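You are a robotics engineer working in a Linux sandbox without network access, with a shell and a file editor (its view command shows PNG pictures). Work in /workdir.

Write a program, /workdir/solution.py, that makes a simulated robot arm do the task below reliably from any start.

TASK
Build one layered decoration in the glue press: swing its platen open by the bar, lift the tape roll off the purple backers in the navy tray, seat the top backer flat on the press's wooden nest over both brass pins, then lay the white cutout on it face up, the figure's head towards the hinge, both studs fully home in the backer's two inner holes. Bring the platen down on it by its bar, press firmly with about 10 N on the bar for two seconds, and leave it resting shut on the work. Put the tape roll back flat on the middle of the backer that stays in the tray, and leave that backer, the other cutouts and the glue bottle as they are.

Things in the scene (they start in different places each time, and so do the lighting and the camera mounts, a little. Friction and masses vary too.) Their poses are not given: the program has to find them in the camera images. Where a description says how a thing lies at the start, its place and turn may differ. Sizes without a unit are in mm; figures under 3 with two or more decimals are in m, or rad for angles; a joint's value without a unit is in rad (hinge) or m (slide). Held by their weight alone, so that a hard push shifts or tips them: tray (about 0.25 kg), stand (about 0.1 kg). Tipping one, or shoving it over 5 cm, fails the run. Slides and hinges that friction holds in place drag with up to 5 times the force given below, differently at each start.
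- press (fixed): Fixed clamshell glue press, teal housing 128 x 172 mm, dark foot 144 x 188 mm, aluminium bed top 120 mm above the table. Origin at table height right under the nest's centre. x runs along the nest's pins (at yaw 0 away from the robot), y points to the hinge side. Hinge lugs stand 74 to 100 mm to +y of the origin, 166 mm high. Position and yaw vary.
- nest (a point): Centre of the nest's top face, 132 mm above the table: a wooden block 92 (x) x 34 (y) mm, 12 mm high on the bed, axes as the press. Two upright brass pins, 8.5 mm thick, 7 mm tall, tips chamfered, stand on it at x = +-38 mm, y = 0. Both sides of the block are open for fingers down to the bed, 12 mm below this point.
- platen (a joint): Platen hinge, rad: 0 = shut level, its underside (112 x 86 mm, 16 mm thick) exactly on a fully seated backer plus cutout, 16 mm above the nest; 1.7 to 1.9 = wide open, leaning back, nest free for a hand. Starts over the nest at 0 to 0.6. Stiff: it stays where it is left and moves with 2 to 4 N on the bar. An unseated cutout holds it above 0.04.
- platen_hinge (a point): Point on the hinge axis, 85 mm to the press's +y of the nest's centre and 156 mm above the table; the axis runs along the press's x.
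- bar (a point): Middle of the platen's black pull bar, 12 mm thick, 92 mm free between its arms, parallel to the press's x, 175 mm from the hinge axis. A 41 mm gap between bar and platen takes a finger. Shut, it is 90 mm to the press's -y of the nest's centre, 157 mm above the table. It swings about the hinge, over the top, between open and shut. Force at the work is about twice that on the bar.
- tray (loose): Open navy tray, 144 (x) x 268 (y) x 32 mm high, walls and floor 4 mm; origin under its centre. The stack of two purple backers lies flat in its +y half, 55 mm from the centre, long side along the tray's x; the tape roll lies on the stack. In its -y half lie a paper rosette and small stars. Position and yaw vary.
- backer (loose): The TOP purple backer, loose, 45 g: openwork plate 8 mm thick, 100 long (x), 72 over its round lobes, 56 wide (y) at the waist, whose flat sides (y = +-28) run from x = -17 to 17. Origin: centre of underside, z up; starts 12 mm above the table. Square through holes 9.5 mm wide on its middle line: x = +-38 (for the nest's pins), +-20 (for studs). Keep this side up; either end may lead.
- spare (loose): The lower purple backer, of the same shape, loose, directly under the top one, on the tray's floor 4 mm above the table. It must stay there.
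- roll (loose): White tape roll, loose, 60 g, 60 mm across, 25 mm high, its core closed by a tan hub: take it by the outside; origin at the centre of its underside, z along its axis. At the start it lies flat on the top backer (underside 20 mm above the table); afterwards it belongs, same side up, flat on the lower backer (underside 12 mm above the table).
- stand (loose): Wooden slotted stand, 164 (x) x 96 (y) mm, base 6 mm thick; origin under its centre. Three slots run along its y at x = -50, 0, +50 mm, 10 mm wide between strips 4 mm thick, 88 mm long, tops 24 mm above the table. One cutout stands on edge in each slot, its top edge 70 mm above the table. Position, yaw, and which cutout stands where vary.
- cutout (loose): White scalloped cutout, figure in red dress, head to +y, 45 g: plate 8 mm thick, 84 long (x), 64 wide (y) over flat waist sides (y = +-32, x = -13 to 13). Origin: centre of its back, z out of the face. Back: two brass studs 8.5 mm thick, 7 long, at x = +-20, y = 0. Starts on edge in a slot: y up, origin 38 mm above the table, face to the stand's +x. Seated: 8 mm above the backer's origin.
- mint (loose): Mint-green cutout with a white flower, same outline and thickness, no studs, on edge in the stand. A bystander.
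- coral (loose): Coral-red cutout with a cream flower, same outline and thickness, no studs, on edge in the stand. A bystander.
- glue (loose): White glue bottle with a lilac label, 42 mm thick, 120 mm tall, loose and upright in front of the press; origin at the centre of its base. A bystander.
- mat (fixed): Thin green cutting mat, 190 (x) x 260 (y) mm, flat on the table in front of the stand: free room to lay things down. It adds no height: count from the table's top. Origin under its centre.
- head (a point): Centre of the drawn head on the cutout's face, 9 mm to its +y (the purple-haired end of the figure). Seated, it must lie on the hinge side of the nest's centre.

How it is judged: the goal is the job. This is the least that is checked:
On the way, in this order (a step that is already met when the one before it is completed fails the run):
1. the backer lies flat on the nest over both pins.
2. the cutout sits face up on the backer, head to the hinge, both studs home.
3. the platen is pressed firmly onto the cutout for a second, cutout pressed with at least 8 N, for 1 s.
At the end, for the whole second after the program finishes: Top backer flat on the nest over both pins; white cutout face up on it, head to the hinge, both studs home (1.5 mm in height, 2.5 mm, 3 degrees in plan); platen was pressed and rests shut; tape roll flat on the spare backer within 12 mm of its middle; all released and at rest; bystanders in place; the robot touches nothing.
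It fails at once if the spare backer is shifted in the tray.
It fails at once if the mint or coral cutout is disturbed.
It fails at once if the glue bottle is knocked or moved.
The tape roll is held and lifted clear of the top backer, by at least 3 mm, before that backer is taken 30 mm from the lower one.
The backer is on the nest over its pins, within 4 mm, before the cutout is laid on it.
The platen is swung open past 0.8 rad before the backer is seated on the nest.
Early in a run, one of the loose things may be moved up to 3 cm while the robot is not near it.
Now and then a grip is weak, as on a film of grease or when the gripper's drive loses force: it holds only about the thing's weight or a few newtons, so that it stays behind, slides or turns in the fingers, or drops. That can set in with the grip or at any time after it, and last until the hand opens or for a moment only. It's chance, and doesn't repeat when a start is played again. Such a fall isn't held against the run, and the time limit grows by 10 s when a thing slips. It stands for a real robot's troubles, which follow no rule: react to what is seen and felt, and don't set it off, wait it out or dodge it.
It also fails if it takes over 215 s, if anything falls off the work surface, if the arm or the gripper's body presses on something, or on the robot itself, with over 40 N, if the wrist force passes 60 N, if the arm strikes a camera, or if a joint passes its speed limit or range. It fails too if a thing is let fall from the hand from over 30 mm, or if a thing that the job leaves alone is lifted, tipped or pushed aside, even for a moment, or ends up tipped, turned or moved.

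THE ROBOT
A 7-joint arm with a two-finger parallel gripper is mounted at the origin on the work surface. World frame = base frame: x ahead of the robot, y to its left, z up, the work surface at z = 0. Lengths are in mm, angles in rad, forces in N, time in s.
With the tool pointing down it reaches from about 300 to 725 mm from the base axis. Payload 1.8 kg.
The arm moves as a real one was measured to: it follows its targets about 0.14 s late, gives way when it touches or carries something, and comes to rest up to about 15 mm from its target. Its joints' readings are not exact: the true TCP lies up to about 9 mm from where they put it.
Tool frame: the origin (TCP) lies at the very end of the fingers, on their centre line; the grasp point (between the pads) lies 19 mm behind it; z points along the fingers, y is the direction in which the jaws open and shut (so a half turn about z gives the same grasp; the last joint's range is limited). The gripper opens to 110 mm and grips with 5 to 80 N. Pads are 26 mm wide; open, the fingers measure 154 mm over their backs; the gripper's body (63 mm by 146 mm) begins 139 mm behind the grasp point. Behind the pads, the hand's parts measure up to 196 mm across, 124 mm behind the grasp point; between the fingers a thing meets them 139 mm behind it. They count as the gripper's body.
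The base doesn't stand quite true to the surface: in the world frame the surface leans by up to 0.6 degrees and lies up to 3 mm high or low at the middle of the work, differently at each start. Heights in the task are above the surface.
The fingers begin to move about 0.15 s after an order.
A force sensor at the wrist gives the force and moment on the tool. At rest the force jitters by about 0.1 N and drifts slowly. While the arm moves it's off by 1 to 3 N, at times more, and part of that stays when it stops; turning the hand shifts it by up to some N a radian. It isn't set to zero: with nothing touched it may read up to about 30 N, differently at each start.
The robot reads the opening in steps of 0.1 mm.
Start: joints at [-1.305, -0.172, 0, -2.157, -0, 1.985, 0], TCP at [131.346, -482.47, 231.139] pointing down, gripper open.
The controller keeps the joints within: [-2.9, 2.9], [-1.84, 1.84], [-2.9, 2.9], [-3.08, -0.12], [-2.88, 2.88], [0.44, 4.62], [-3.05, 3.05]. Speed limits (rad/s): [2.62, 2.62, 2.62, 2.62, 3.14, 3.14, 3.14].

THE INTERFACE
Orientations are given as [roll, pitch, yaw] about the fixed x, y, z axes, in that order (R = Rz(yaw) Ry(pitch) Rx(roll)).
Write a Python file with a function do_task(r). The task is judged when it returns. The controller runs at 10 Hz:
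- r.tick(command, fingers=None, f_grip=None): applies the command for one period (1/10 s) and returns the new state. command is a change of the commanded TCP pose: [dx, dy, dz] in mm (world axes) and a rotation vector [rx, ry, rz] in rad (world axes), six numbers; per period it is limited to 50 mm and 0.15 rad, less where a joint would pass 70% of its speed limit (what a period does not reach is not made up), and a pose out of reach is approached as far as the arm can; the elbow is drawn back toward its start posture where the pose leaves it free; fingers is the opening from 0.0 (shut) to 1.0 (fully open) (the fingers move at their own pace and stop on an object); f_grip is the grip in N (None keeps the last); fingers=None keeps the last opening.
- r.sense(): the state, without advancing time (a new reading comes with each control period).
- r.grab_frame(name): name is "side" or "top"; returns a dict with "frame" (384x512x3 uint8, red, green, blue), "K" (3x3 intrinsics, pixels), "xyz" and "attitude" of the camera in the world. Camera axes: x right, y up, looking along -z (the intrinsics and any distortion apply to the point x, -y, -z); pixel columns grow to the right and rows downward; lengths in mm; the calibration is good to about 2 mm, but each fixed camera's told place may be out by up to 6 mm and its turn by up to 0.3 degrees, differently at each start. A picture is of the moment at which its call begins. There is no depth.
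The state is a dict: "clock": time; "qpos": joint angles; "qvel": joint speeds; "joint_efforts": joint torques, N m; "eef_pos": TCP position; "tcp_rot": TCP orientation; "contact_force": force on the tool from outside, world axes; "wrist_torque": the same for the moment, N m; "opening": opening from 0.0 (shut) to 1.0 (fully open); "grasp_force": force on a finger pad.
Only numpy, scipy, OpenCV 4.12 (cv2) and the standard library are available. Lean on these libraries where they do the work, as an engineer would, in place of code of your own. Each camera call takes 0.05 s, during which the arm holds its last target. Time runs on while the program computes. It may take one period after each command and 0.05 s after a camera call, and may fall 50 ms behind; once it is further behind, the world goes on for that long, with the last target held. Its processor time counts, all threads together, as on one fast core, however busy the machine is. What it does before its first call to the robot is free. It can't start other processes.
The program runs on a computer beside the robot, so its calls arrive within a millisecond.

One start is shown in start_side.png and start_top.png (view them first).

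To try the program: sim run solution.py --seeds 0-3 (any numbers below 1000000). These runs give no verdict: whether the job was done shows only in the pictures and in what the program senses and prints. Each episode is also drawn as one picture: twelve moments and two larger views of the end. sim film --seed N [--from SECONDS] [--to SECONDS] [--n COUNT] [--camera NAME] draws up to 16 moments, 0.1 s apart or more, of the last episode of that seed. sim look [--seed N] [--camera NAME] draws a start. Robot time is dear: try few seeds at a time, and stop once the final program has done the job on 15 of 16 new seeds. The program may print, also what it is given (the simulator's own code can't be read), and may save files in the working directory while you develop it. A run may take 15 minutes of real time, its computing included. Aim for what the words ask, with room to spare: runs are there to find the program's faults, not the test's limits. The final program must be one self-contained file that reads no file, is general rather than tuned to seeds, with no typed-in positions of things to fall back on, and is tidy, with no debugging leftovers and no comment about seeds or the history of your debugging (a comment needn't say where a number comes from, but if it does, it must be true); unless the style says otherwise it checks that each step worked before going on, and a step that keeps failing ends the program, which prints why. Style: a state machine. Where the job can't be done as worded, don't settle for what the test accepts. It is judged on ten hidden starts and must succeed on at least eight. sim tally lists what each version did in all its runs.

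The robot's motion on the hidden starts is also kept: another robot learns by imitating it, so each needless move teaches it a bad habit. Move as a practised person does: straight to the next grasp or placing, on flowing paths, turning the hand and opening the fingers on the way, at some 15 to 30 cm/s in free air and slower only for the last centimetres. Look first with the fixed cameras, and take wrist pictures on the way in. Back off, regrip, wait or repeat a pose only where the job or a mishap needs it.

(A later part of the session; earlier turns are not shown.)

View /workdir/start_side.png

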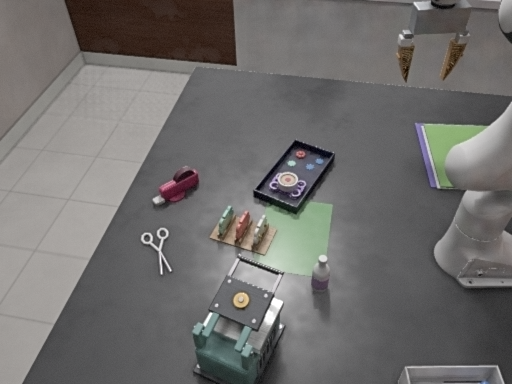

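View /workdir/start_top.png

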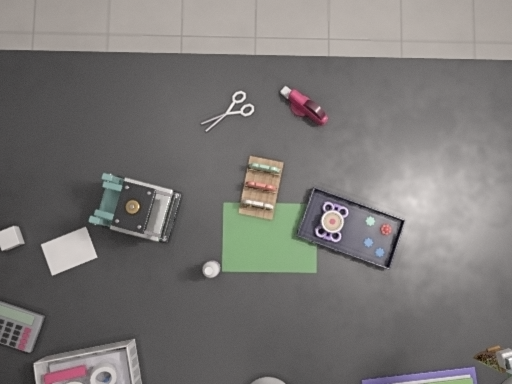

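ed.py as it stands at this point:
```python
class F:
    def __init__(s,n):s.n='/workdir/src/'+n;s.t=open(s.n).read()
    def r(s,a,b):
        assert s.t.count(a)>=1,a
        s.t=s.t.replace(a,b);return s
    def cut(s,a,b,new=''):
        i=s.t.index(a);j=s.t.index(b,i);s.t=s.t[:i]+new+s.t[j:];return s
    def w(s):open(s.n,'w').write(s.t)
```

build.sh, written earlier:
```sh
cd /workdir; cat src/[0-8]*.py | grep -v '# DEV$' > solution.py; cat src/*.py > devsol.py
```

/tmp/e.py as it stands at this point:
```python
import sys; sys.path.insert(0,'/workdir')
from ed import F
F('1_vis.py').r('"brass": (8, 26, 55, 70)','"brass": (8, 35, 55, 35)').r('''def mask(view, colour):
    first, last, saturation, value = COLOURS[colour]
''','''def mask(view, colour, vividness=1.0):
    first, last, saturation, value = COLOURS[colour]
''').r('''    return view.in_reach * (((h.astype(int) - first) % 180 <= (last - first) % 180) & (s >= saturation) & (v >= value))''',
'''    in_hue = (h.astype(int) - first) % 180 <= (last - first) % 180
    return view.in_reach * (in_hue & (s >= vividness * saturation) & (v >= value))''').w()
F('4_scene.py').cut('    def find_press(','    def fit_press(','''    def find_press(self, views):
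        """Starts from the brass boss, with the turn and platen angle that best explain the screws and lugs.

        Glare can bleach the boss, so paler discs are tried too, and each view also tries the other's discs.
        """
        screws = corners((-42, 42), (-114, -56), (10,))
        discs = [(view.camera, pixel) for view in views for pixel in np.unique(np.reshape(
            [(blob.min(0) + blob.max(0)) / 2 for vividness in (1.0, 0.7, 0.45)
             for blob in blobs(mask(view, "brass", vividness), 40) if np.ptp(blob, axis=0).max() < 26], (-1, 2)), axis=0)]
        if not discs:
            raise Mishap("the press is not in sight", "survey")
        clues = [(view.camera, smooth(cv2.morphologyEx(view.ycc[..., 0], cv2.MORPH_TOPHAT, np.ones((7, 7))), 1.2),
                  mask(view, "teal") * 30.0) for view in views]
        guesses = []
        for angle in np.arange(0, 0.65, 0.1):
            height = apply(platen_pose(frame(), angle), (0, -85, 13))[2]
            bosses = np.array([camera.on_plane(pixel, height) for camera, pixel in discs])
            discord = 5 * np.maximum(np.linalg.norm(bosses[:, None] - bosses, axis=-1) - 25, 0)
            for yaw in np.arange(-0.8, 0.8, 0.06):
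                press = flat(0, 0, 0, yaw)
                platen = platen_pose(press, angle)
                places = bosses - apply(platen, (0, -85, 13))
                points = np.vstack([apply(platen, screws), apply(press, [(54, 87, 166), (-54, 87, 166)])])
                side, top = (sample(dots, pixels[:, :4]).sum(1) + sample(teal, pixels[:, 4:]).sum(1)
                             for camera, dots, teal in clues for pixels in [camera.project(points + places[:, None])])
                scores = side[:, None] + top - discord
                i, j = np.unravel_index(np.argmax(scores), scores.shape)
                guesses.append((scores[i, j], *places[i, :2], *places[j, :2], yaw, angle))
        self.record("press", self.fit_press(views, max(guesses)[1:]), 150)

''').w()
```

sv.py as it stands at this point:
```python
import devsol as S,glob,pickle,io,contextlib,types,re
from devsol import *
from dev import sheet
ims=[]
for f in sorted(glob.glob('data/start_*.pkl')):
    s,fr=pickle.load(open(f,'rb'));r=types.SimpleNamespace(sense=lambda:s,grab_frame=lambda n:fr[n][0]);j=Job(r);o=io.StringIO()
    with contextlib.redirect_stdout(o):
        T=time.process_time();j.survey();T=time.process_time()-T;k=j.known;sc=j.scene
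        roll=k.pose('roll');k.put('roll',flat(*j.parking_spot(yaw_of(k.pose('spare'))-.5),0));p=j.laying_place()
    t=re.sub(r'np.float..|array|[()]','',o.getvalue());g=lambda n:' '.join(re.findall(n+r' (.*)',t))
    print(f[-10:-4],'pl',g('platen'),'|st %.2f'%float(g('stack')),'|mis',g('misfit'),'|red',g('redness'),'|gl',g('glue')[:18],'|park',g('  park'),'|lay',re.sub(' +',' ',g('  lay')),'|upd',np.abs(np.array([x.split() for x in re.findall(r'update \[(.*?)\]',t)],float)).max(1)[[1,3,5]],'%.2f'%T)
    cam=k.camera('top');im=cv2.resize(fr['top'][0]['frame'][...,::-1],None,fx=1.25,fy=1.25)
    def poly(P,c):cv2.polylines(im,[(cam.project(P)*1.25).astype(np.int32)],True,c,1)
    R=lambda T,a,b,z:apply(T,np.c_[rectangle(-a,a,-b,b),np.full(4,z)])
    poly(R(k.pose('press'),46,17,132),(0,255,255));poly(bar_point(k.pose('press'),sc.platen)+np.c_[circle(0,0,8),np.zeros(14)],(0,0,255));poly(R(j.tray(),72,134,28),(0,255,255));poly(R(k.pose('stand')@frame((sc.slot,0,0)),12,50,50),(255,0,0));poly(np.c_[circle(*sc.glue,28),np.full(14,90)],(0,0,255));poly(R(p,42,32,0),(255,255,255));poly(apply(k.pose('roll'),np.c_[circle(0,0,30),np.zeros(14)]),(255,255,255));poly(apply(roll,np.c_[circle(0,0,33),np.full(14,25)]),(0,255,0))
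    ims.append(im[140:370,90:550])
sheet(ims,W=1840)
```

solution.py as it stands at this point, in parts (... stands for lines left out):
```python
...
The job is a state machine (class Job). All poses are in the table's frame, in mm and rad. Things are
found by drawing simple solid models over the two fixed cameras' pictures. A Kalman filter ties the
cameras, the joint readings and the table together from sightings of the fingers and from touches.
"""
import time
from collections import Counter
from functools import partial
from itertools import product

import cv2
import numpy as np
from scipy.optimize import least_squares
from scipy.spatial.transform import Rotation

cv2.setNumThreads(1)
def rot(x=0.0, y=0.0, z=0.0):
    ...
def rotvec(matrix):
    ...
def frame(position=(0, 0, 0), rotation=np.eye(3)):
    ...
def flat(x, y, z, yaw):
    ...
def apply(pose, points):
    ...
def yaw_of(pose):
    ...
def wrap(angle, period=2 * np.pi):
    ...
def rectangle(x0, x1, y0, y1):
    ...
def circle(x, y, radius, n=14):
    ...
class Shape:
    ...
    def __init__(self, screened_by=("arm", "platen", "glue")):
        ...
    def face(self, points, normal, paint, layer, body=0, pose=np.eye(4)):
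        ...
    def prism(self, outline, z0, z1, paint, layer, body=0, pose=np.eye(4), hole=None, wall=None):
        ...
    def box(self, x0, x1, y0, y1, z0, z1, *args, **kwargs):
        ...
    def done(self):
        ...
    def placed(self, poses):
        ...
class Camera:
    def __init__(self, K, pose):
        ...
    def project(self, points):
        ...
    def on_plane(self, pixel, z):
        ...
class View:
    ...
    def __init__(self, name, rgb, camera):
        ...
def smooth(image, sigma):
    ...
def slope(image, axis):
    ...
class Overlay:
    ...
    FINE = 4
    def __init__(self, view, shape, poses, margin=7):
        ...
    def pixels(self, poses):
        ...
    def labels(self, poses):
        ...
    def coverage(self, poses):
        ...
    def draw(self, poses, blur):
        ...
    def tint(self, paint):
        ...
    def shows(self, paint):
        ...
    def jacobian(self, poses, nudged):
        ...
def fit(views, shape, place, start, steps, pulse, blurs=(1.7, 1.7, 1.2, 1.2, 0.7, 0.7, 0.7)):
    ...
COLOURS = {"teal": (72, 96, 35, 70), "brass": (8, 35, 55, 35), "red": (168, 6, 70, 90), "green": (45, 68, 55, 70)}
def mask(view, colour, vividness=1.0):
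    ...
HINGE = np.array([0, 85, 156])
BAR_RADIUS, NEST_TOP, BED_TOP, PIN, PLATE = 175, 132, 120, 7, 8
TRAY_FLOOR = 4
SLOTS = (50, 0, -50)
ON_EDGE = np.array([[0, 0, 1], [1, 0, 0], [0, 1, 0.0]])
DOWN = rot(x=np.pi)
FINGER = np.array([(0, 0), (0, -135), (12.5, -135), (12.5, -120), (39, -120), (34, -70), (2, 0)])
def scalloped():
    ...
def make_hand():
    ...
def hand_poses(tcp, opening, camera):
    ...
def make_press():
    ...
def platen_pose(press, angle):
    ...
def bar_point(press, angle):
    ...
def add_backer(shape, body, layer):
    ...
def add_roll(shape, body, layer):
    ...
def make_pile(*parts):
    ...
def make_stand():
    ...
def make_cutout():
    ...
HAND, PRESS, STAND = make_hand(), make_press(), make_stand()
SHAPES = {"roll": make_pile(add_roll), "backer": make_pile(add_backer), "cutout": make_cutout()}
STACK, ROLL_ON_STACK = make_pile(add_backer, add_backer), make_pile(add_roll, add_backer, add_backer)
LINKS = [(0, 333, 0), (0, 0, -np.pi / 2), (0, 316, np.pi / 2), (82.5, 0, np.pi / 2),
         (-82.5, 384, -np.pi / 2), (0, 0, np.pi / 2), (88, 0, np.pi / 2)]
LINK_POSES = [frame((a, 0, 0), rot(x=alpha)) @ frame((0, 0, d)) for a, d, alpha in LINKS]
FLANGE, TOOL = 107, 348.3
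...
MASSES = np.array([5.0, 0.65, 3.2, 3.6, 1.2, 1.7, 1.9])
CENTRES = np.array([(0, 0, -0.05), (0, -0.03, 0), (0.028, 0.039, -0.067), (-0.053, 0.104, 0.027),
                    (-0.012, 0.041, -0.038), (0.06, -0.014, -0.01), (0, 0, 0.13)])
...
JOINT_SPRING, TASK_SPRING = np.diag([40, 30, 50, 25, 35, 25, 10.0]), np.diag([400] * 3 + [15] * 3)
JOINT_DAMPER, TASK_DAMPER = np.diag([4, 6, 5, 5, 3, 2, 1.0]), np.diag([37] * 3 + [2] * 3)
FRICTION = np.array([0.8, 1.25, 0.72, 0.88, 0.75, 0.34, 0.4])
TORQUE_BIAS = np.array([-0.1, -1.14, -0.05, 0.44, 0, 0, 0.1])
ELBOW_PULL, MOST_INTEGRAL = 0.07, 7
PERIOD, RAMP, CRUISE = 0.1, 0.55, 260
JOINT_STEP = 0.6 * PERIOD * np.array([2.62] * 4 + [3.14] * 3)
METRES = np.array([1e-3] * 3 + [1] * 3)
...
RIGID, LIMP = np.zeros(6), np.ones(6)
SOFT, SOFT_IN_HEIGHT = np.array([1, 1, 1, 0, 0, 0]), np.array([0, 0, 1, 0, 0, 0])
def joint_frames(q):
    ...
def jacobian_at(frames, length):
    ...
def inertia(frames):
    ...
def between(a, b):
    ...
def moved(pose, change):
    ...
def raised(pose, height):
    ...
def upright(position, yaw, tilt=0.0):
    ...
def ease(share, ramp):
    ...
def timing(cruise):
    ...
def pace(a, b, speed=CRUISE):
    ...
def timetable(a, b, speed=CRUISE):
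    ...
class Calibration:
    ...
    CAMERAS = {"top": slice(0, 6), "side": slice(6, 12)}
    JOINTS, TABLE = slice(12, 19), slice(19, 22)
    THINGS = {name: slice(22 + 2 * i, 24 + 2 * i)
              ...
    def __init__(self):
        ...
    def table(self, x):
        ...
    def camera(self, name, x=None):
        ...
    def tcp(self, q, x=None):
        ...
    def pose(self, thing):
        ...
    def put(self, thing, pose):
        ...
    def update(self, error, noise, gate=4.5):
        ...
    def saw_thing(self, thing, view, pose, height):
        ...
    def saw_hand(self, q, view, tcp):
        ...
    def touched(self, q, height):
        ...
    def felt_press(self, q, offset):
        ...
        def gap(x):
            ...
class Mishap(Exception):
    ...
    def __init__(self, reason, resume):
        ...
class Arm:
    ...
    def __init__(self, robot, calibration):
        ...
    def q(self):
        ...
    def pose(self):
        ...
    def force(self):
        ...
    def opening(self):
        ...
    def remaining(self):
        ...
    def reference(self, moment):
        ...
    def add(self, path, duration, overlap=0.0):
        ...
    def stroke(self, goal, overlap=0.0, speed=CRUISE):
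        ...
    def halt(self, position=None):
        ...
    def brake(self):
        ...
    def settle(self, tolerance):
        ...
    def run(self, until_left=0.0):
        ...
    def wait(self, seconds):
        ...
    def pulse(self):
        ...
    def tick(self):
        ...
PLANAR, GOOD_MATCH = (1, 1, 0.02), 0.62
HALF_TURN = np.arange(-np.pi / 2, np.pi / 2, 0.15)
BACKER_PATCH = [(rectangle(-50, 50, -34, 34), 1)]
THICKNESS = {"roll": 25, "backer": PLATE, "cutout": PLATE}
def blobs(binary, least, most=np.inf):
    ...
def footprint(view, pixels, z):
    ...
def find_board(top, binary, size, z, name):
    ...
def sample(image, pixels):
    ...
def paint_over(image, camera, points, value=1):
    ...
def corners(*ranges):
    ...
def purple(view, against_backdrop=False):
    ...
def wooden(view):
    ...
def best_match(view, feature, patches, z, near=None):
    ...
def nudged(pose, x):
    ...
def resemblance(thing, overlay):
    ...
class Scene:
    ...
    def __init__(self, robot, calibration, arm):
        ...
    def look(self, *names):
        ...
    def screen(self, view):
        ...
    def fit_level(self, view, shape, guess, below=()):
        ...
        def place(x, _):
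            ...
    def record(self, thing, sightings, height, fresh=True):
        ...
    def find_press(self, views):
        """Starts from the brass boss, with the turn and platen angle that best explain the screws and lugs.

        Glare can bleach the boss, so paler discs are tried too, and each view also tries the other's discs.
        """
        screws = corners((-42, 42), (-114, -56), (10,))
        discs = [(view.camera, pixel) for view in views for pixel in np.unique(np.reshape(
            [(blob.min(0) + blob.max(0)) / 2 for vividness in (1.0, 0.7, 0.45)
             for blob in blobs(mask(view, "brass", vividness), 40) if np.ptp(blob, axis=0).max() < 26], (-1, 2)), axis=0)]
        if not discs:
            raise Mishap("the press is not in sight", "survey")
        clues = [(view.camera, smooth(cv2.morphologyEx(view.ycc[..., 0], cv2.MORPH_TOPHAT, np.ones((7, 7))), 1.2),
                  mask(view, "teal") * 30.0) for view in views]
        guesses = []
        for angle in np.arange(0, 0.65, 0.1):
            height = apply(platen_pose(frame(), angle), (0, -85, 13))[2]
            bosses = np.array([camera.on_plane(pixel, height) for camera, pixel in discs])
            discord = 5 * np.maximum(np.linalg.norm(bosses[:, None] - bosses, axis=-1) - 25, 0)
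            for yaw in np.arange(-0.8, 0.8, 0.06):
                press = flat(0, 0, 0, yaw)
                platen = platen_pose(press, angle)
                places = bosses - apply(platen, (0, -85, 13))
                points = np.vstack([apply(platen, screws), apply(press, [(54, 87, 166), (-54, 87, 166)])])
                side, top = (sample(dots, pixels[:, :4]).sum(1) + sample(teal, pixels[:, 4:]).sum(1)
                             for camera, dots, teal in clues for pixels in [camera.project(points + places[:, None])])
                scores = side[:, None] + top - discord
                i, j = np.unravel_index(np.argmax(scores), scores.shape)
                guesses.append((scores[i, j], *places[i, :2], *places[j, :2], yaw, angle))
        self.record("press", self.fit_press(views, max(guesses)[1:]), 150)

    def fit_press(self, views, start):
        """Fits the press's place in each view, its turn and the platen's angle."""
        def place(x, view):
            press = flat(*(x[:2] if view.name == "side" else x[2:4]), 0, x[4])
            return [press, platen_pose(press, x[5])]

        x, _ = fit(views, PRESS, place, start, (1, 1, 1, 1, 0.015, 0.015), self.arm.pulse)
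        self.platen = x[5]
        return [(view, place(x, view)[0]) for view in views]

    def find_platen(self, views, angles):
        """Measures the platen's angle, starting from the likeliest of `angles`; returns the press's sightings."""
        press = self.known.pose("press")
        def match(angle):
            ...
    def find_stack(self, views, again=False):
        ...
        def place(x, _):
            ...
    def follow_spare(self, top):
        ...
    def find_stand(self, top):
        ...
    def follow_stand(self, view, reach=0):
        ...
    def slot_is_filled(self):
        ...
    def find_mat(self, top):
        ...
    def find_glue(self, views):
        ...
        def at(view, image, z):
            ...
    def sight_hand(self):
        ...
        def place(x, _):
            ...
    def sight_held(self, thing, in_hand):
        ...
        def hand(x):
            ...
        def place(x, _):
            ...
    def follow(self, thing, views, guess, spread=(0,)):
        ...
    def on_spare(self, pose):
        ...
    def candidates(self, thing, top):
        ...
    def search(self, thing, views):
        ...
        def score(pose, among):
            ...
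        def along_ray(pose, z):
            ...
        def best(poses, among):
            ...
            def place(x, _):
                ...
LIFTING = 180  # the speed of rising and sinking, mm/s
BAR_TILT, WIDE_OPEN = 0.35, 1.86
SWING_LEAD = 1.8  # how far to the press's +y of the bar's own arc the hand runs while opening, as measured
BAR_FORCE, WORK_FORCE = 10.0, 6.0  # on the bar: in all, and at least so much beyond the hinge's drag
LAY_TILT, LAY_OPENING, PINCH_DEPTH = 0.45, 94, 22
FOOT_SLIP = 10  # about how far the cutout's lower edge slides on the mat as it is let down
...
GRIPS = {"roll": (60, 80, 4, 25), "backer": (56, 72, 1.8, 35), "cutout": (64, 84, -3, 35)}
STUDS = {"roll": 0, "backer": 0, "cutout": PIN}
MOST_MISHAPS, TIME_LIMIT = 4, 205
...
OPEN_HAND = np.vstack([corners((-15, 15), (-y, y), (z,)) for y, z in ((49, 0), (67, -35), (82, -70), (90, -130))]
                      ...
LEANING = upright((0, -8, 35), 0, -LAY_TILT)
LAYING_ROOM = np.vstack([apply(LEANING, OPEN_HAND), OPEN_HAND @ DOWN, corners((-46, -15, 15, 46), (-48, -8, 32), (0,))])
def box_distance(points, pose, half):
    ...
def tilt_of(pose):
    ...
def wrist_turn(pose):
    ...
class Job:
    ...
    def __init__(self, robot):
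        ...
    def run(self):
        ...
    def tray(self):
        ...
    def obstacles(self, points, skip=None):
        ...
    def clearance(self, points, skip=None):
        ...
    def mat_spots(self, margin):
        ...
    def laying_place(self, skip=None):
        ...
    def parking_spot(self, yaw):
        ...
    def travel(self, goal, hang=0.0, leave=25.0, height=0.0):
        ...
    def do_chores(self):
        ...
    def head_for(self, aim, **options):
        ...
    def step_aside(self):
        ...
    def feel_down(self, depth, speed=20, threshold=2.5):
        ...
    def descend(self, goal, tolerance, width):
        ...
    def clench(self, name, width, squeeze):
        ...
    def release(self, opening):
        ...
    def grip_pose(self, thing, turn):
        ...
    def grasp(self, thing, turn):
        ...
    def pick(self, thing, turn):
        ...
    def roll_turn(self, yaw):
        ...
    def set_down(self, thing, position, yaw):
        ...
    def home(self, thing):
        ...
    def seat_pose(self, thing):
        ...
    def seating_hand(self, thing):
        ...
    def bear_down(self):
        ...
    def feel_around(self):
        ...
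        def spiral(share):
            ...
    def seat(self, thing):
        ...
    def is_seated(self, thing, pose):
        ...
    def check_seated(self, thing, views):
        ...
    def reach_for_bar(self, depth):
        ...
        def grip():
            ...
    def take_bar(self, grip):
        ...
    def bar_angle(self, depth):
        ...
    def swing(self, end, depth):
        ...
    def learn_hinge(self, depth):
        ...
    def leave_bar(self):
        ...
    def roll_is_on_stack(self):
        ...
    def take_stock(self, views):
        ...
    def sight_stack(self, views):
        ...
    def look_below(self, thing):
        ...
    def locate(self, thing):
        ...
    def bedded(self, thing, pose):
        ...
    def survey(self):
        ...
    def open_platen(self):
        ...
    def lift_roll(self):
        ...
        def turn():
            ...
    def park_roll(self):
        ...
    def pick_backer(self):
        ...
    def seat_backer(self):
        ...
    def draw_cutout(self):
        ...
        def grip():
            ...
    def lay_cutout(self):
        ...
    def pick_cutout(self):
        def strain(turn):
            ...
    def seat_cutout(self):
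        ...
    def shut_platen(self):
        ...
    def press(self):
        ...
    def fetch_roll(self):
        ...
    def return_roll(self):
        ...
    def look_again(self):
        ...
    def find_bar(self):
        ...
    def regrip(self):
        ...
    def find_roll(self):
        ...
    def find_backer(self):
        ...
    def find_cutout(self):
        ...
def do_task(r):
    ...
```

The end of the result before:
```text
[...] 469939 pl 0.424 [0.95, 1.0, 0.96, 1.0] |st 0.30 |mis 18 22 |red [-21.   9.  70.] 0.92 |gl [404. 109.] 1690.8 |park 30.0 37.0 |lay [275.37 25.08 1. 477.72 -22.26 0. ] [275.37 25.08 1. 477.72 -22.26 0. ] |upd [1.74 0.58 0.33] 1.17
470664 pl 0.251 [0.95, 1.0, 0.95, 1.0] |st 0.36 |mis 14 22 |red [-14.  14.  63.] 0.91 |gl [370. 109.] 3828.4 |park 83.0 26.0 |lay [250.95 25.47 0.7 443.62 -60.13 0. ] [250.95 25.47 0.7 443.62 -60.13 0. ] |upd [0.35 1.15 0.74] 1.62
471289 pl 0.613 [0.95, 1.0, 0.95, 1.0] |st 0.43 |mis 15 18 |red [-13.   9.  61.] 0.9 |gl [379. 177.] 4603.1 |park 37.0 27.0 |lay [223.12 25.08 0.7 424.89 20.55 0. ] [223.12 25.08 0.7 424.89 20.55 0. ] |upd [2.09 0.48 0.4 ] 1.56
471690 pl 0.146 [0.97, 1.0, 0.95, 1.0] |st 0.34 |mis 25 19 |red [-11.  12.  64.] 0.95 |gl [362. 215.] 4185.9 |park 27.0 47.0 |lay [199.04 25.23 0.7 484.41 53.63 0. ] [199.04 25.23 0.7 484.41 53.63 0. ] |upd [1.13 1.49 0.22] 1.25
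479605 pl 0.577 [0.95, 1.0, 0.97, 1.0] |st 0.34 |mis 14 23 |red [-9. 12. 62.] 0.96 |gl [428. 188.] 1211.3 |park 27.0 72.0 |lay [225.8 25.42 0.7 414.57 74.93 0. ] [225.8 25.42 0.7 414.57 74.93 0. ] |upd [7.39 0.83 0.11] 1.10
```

```bash
cd /workdir && cat > /tmp/e.py <<'EOF'
import sys; sys.path.insert(0,'/workdir')
from ed import F
F('0_head.py').r('from itertools import product\n','').w()
F('4_scene.py').cut('        discs = [(view.camera, pixel)','        if not discs','''        discs = [(view.camera, (blob.min(0) + blob.max(0)) / 2) for view in views for vividness in (1.0, 0.7, 0.45)
                 for blob in blobs(mask(view, "brass", vividness), 40) if np.ptp(blob, axis=0).max() < 26]
''').w()
EOF
python3 /tmp/e.py; sh build.sh; awk 'length>120{print NR": "$0}' solution.py
cat > bleach.py <<'EOF'
import solution as S,glob,pickle,types,time
from solution import *
bad=0;T=[]
for f in sorted(glob.glob('data/start_*.pkl')):
    res=[]
    for which in (None,'top','side'):
        s,fr=pickle.load(open(f,'rb'));r=types.SimpleNamespace(sense=lambda:s,grab_frame=lambda n:fr[n][0])
        if which:
            u=np.round(cams[which].project(P)).astype(int);im=fr[which][0]['frame']=fr[which][0]['frame'].copy()
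            c=im[u[1]-14:u[1]+15,u[0]-14:u[0]+15];c[:]=c.max(-1,keepdims=True)
        j=Job(r);views=j.scene.look();t=time.process_time();j.scene.find_press(views);T.append(time.process_time()-t);p=j.known.pose('press')
        if not which:P=apply(platen_pose(p,j.scene.platen),(0,-85,13));cams={v.name:v.camera for v in views}
        res.append([*p[:3,3],100*yaw_of(p),100*j.scene.platen])
    d=abs(np.array(res[1:])-res[0]).max(1)
    if d.max()>1:print(f[-10:-4],d.round(1),np.round(res,1).tolist())
print(np.mean(T))
EOF
python3 bleach.py; sed "s/for f in sorted(glob.glob('data\/start_\*.pkl')):/for f in ['data\/start_%d.pkl'%n for n in (447205,434370,463326,479605,438528,441462,460441,447915)]:/" sv.py > sv2.py; python3 sv2.py >/dev/null; grep -n "def sheet" -A8 dev.py
```

View /tmp/a.png

```text
876:              for blob in blobs(mask(view, "brass", vividness), 40) if np.ptp(blob, axis=0).max() < 26], (-1, 2)), axis=0)]
615040 [0.4 1.5] [[541.2, 217.5, 0.0, -24.3, 49.5], [541.1, 217.6, 0.0, -24.4, 49.9], [542.7, 217.5, 0.0, -24.7, 49.1]]
427082 [9.  9.1] [[616.9, 268.7, 0.0, -0.4, 59.3], [625.9, 263.4, 0.0, -0.0, 55.8], [607.8, 267.9, 0.0, -0.5, 59.7]]
429960 [2.  4.9] [[586.6, 275.6, 0.0, 24.8, 6.5], [587.7, 277.5, 0.0, 25.1, 6.3], [587.4, 270.6, 0.0, 24.3, 9.4]]
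430385 [0.7 3.4] [[551.9, 289.5, 0.0, 19.1, 18.1], [551.7, 290.1, 0.0, 19.1, 18.7], [552.1, 290.0, 0.0, 19.5, 14.7]]
434370 [7.7 0.2] [[569.8, 315.3, 0.0, -10.3, 40.9], [570.9, 314.9, 0.0, -9.2, 33.2], [569.8, 315.5, 0.0, -10.3, 41.2]]
434913 [5.5 8.4] [[574.6, 239.3, 0.0, -7.9, 7.9], [574.3, 244.9, 0.0, -7.8, 7.9], [573.2, 230.9, 0.0, -7.7, 11.8]]
436034 [2.9 0.1] [[529.1, 283.1, 0.0, -7.8, 30.8], [528.5, 283.7, 0.0, -8.5, 33.7], [529.2, 283.2, 0.0, -7.7, 30.8]]
436209 [1.1 0.1] [[563.7, 292.5, 0.0, 22.4, 21.1], [564.2, 292.6, 0.0, 22.6, 20.0], [563.7, 292.5, 0.0, 22.4, 21.0]]
436931 [14.2  3.5] [[497.0, 350.7, 0.0, 0.2, 31.6], [494.1, 349.2, 0.0, -1.3, 45.8], [499.4, 354.2, 0.0, 0.2, 31.9]]
438119 [0.4 2.2] [[539.8, 336.2, 0.0, 4.4, 21.8], [539.6, 336.2, 0.0, 4.4, 22.2], [539.2, 334.0, 0.0, 5.2, 22.8]]
438332 [1.5 0.2] [[502.1, 287.8, 0.0, 3.8, 31.6], [502.1, 289.3, 0.0, 4.0, 33.0], [501.8, 287.7, 0.0, 3.7, 31.7]]
438736 [5. 2.] [[582.0, 211.7, 0.0, -20.8, 3.0], [580.4, 212.2, 0.0, -22.5, 8.0], [584.0, 211.2, 0.0, -19.9, 1.7]]
440804 [0.1 4. ] [[507.9, 301.2, 0.0, 1.7, 3.5], [507.9, 301.2, 0.0, 1.7, 3.4], [506.9, 299.1, 0.0, 1.0, 7.5]]
442057 [ 1.3 47.6] [[509.1, 229.6, 0.0, 4.0, 35.4], [509.0, 229.2, 0.0, 4.1, 34.1], [501.1, 277.2, 0.0, 7.6, 6.2]]
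446415 [3.1 0.9] [[558.1, 278.8, 0.0, -8.3, 37.3], [558.5, 279.2, 0.0, -7.9, 34.2], [559.1, 278.1, 0.0, -7.6, 37.7]]
447898 [0.2 1.6] [[556.5, 272.8, 0.0, -15.8, 27.4], [556.5, 272.7, 0.0, -15.7, 27.2], [556.4, 273.0, 0.0, -15.8, 29.0]]
448977 [0.4 3.9] [[557.3, 256.5, 0.0, 15.9, 3.9], [557.2, 256.6, 0.0, 15.9, 4.3], [557.6, 254.7, 0.0, 16.1, 0.0]]
449762 [3.6 2.6] [[596.0, 213.0, 0.0, 7.1, 6.4], [595.9, 216.5, 0.0, 6.5, 9.4], [594.4, 210.5, 0.0, 6.7, 9.0]]
452709 [58.1  0.6] [[547.9, 262.0, 0.0, -17.0, 2.8], [533.1, 268.9, 0.0, -34.0, 60.9], [548.0, 261.8, 0.0, -16.9, 2.2]]
454474 [2.8 1.2] [[512.9, 285.3, 0.0, 8.6, 6.0], [512.6, 288.1, 0.0, 8.9, 5.7], [513.0, 285.0, 0.0, 8.8, 4.8]]
461615 [0.5 1.6] [[540.0, 182.6, 0.0, -19.9, 28.8], [540.1, 182.5, 0.0, -19.8, 28.3], [538.5, 183.1, 0.0, -20.2, 30.4]]
471690 [0.1 1.1] [[556.0, 263.6, 0.0, 23.4, 14.6], [556.0, 263.6, 0.0, 23.4, 14.5], [556.1, 263.4, 0.0, 23.4, 13.5]]
479605 [ 2.4 10.1] [[512.9, 334.1, 0.0, 12.2, 57.7], [510.7, 335.9, 0.0, 12.4, 55.2], [519.4, 336.5, 0.0, 11.6, 47.6]]
0.6819716044403294
11:def sheet(ims,fn='/tmp/a.png',W=1900):
12-    rows=[[]]
13-    for im in ims:
14-        if sum(i.shape[1] for i in rows[-1])+im.shape[1]>W:rows.append([])
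15-        rows[-1].append(im)
16-    out=[]
17-    for r in rows:
18-        h=max(i.shape[0] for i in r);x=np.hstack([np.pad(i,((0,h-i.shape[0]),(0,0),(0,0))) for i in r]);out.append(np.pad(x,((0,0),(0,max(W-x.shape[1],0)),(0,0)))[:,:W])
19-    cv2.imwrite(fn,np.vstack(out))
Traceback (most recent call last):
  File "/tmp/e.py", line 3, in <module>
    F('0_head.py').r('from itertools import product\n','').w()
    ~~~~~~~~~~~~~~~~^^^^^^^^^^^^^^^^^^^^^^^^^^^^^^^^^^^^^^
  File "/workdir/ed.py", line 4, in r
    assert s.t.count(a)>=1,a
           ^^^^^^^^^^^^^^^
AssertionError: from itertools import product
```

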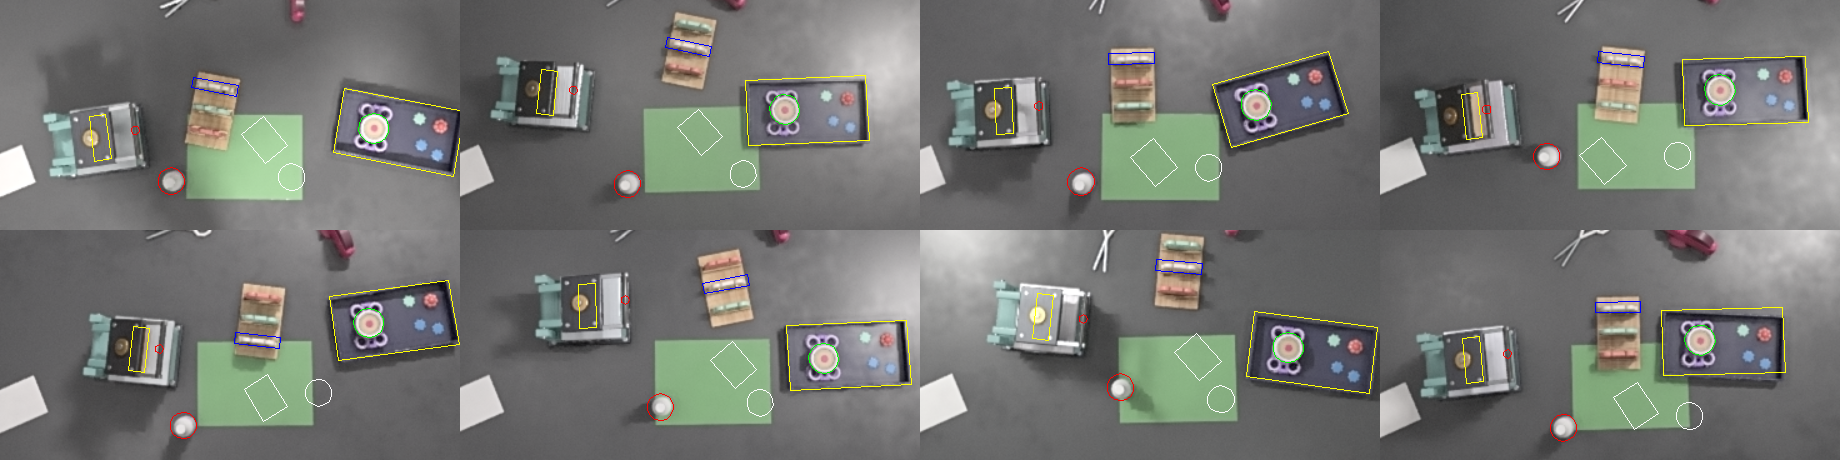

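```bash
cd /workdir && grep -n "itertools" src/* build.sh; sed -i '/^from itertools import product$/d' src/*.py; cat > /tmp/e.py <<'EOF'
import sys; sys.path.insert(0,'/workdir')
from ed import F
F('4_scene.py').cut('        discs = [(view.camera, pixel)','        if not discs','''        discs = [(view.camera, (blob.min(0) + blob.max(0)) / 2) for view in views for vividness in (1.0, 0.7, 0.45)
                 for blob in blobs(mask(view, "brass", vividness), 40) if np.ptp(blob, axis=0).max() < 26]
''').r('''        x, _ = fit(views, PRESS, place, start, (1, 1, 1, 1, 0.015, 0.015), self.arm.pulse)
''','''        x, steps = np.array(start), np.array([1, 1, 1, 1, 0.015, 0.015])
        for _ in range(3):
            start, (x, _) = x, fit(views, PRESS, place, x.copy(), steps, self.arm.pulse)
            if (abs(x - start) < 5 * steps).all():
                break
''').w()
EOF
python3 /tmp/e.py; sh build.sh; grep -n "product" solution.py; awk 'length>120{print NR": "$0}' solution.py; grep -n "^def fit" -A26 solution.py; python3 bleach.py
```

```text
src/1_vis.py:4:from itertools import product
251:def fit(views, shape, place, start, steps, pulse, blurs=(1.7, 1.7, 1.2, 1.2, 0.7, 0.7, 0.7)):
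252-    """Gauss-Newton on the numbers that place(numbers, view) turns into the shape's body poses.
253-
254-    pulse() is called between the pieces of work, so that the arm can be kept moving.
255-    """
256-    x, steps = np.array(start, float), np.array(steps, float)
257-    overlays = [Overlay(view, shape, place(x, view)) for view in views]
258-    for blur in blurs:
259-        hessian, gradient = 30 * np.eye(len(x)), np.zeros(len(x))
260-        for overlay in overlays:
261-            pulse()
262-            poses = place(x, overlay.view)
263-            overlay.draw(poses, blur)
264-            jacobian = overlay.jacobian(poses, [place(x + step, overlay.view) for step in np.diag(steps)])
265-            weighted = jacobian * np.repeat(overlay.weight, 3)
266-            hessian += weighted @ jacobian.T
267-            gradient += weighted @ overlay.residual.ravel()
268-        x -= steps * np.clip(1.3 * np.linalg.solve(hessian, gradient), -4, 4)
269-    return x, overlays
270-
271-
272-# hue from, hue to (OpenCV's 0-180, wrapping), least saturation, least value
273-COLOURS = {"teal": (72, 96, 35, 70), "brass": (8, 35, 55, 35), "red": (168, 6, 70, 90), "green": (45, 68, 55, 70)}
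274-
275-
276-def mask(view, colour, vividness=1.0):
277-    first, last, saturation, value = COLOURS[colour]
427082 [9.1 7.2] [[616.8, 268.5, 0.0, -0.3, 59.8], [625.9, 263.4, 0.0, -0.0, 55.8], [609.6, 268.0, 0.0, -0.0, 59.9]]
429960 [1.6 2.7] [[586.6, 275.6, 0.0, 24.8, 6.5], [586.8, 275.3, 0.0, 24.9, 4.9], [587.0, 274.6, 0.0, 24.9, 3.8]]
434913 [0.  6.4] [[574.6, 239.3, 0.0, -7.9, 7.9], [574.6, 239.3, 0.0, -7.9, 7.9], [573.0, 232.9, 0.0, -7.9, 10.5]]
436931 [7.3 0.6] [[497.0, 350.7, 0.0, 0.2, 31.6], [496.5, 350.2, 0.0, -0.4, 38.9], [497.0, 350.7, 0.0, 0.1, 32.2]]
438736 [0. 2.] [[582.0, 211.7, 0.0, -20.8, 3.0], [582.0, 211.7, 0.0, -20.8, 3.0], [584.0, 211.2, 0.0, -19.9, 1.7]]
442057 [ 0.2 47.6] [[509.1, 229.6, 0.0, 4.0, 35.4], [509.1, 229.6, 0.0, 4.0, 35.6], [501.1, 277.2, 0.0, 7.6, 6.2]]
448977 [0.  3.9] [[557.3, 256.5, 0.0, 15.9, 3.9], [557.3, 256.5, 0.0, 15.9, 3.9], [557.6, 254.7, 0.0, 16.1, 0.0]]
452709 [43.7  0.6] [[547.9, 262.0, 0.0, -17.0, 2.8], [538.8, 265.8, 0.0, -26.2, 46.4], [548.0, 261.8, 0.0, -16.9, 2.2]]
471690 [0.2 1.2] [[556.0, 263.6, 0.0, 23.4, 14.7], [556.0, 263.6, 0.0, 23.4, 14.5], [556.1, 263.4, 0.0, 23.4, 13.5]]
0.8812302391687237
```

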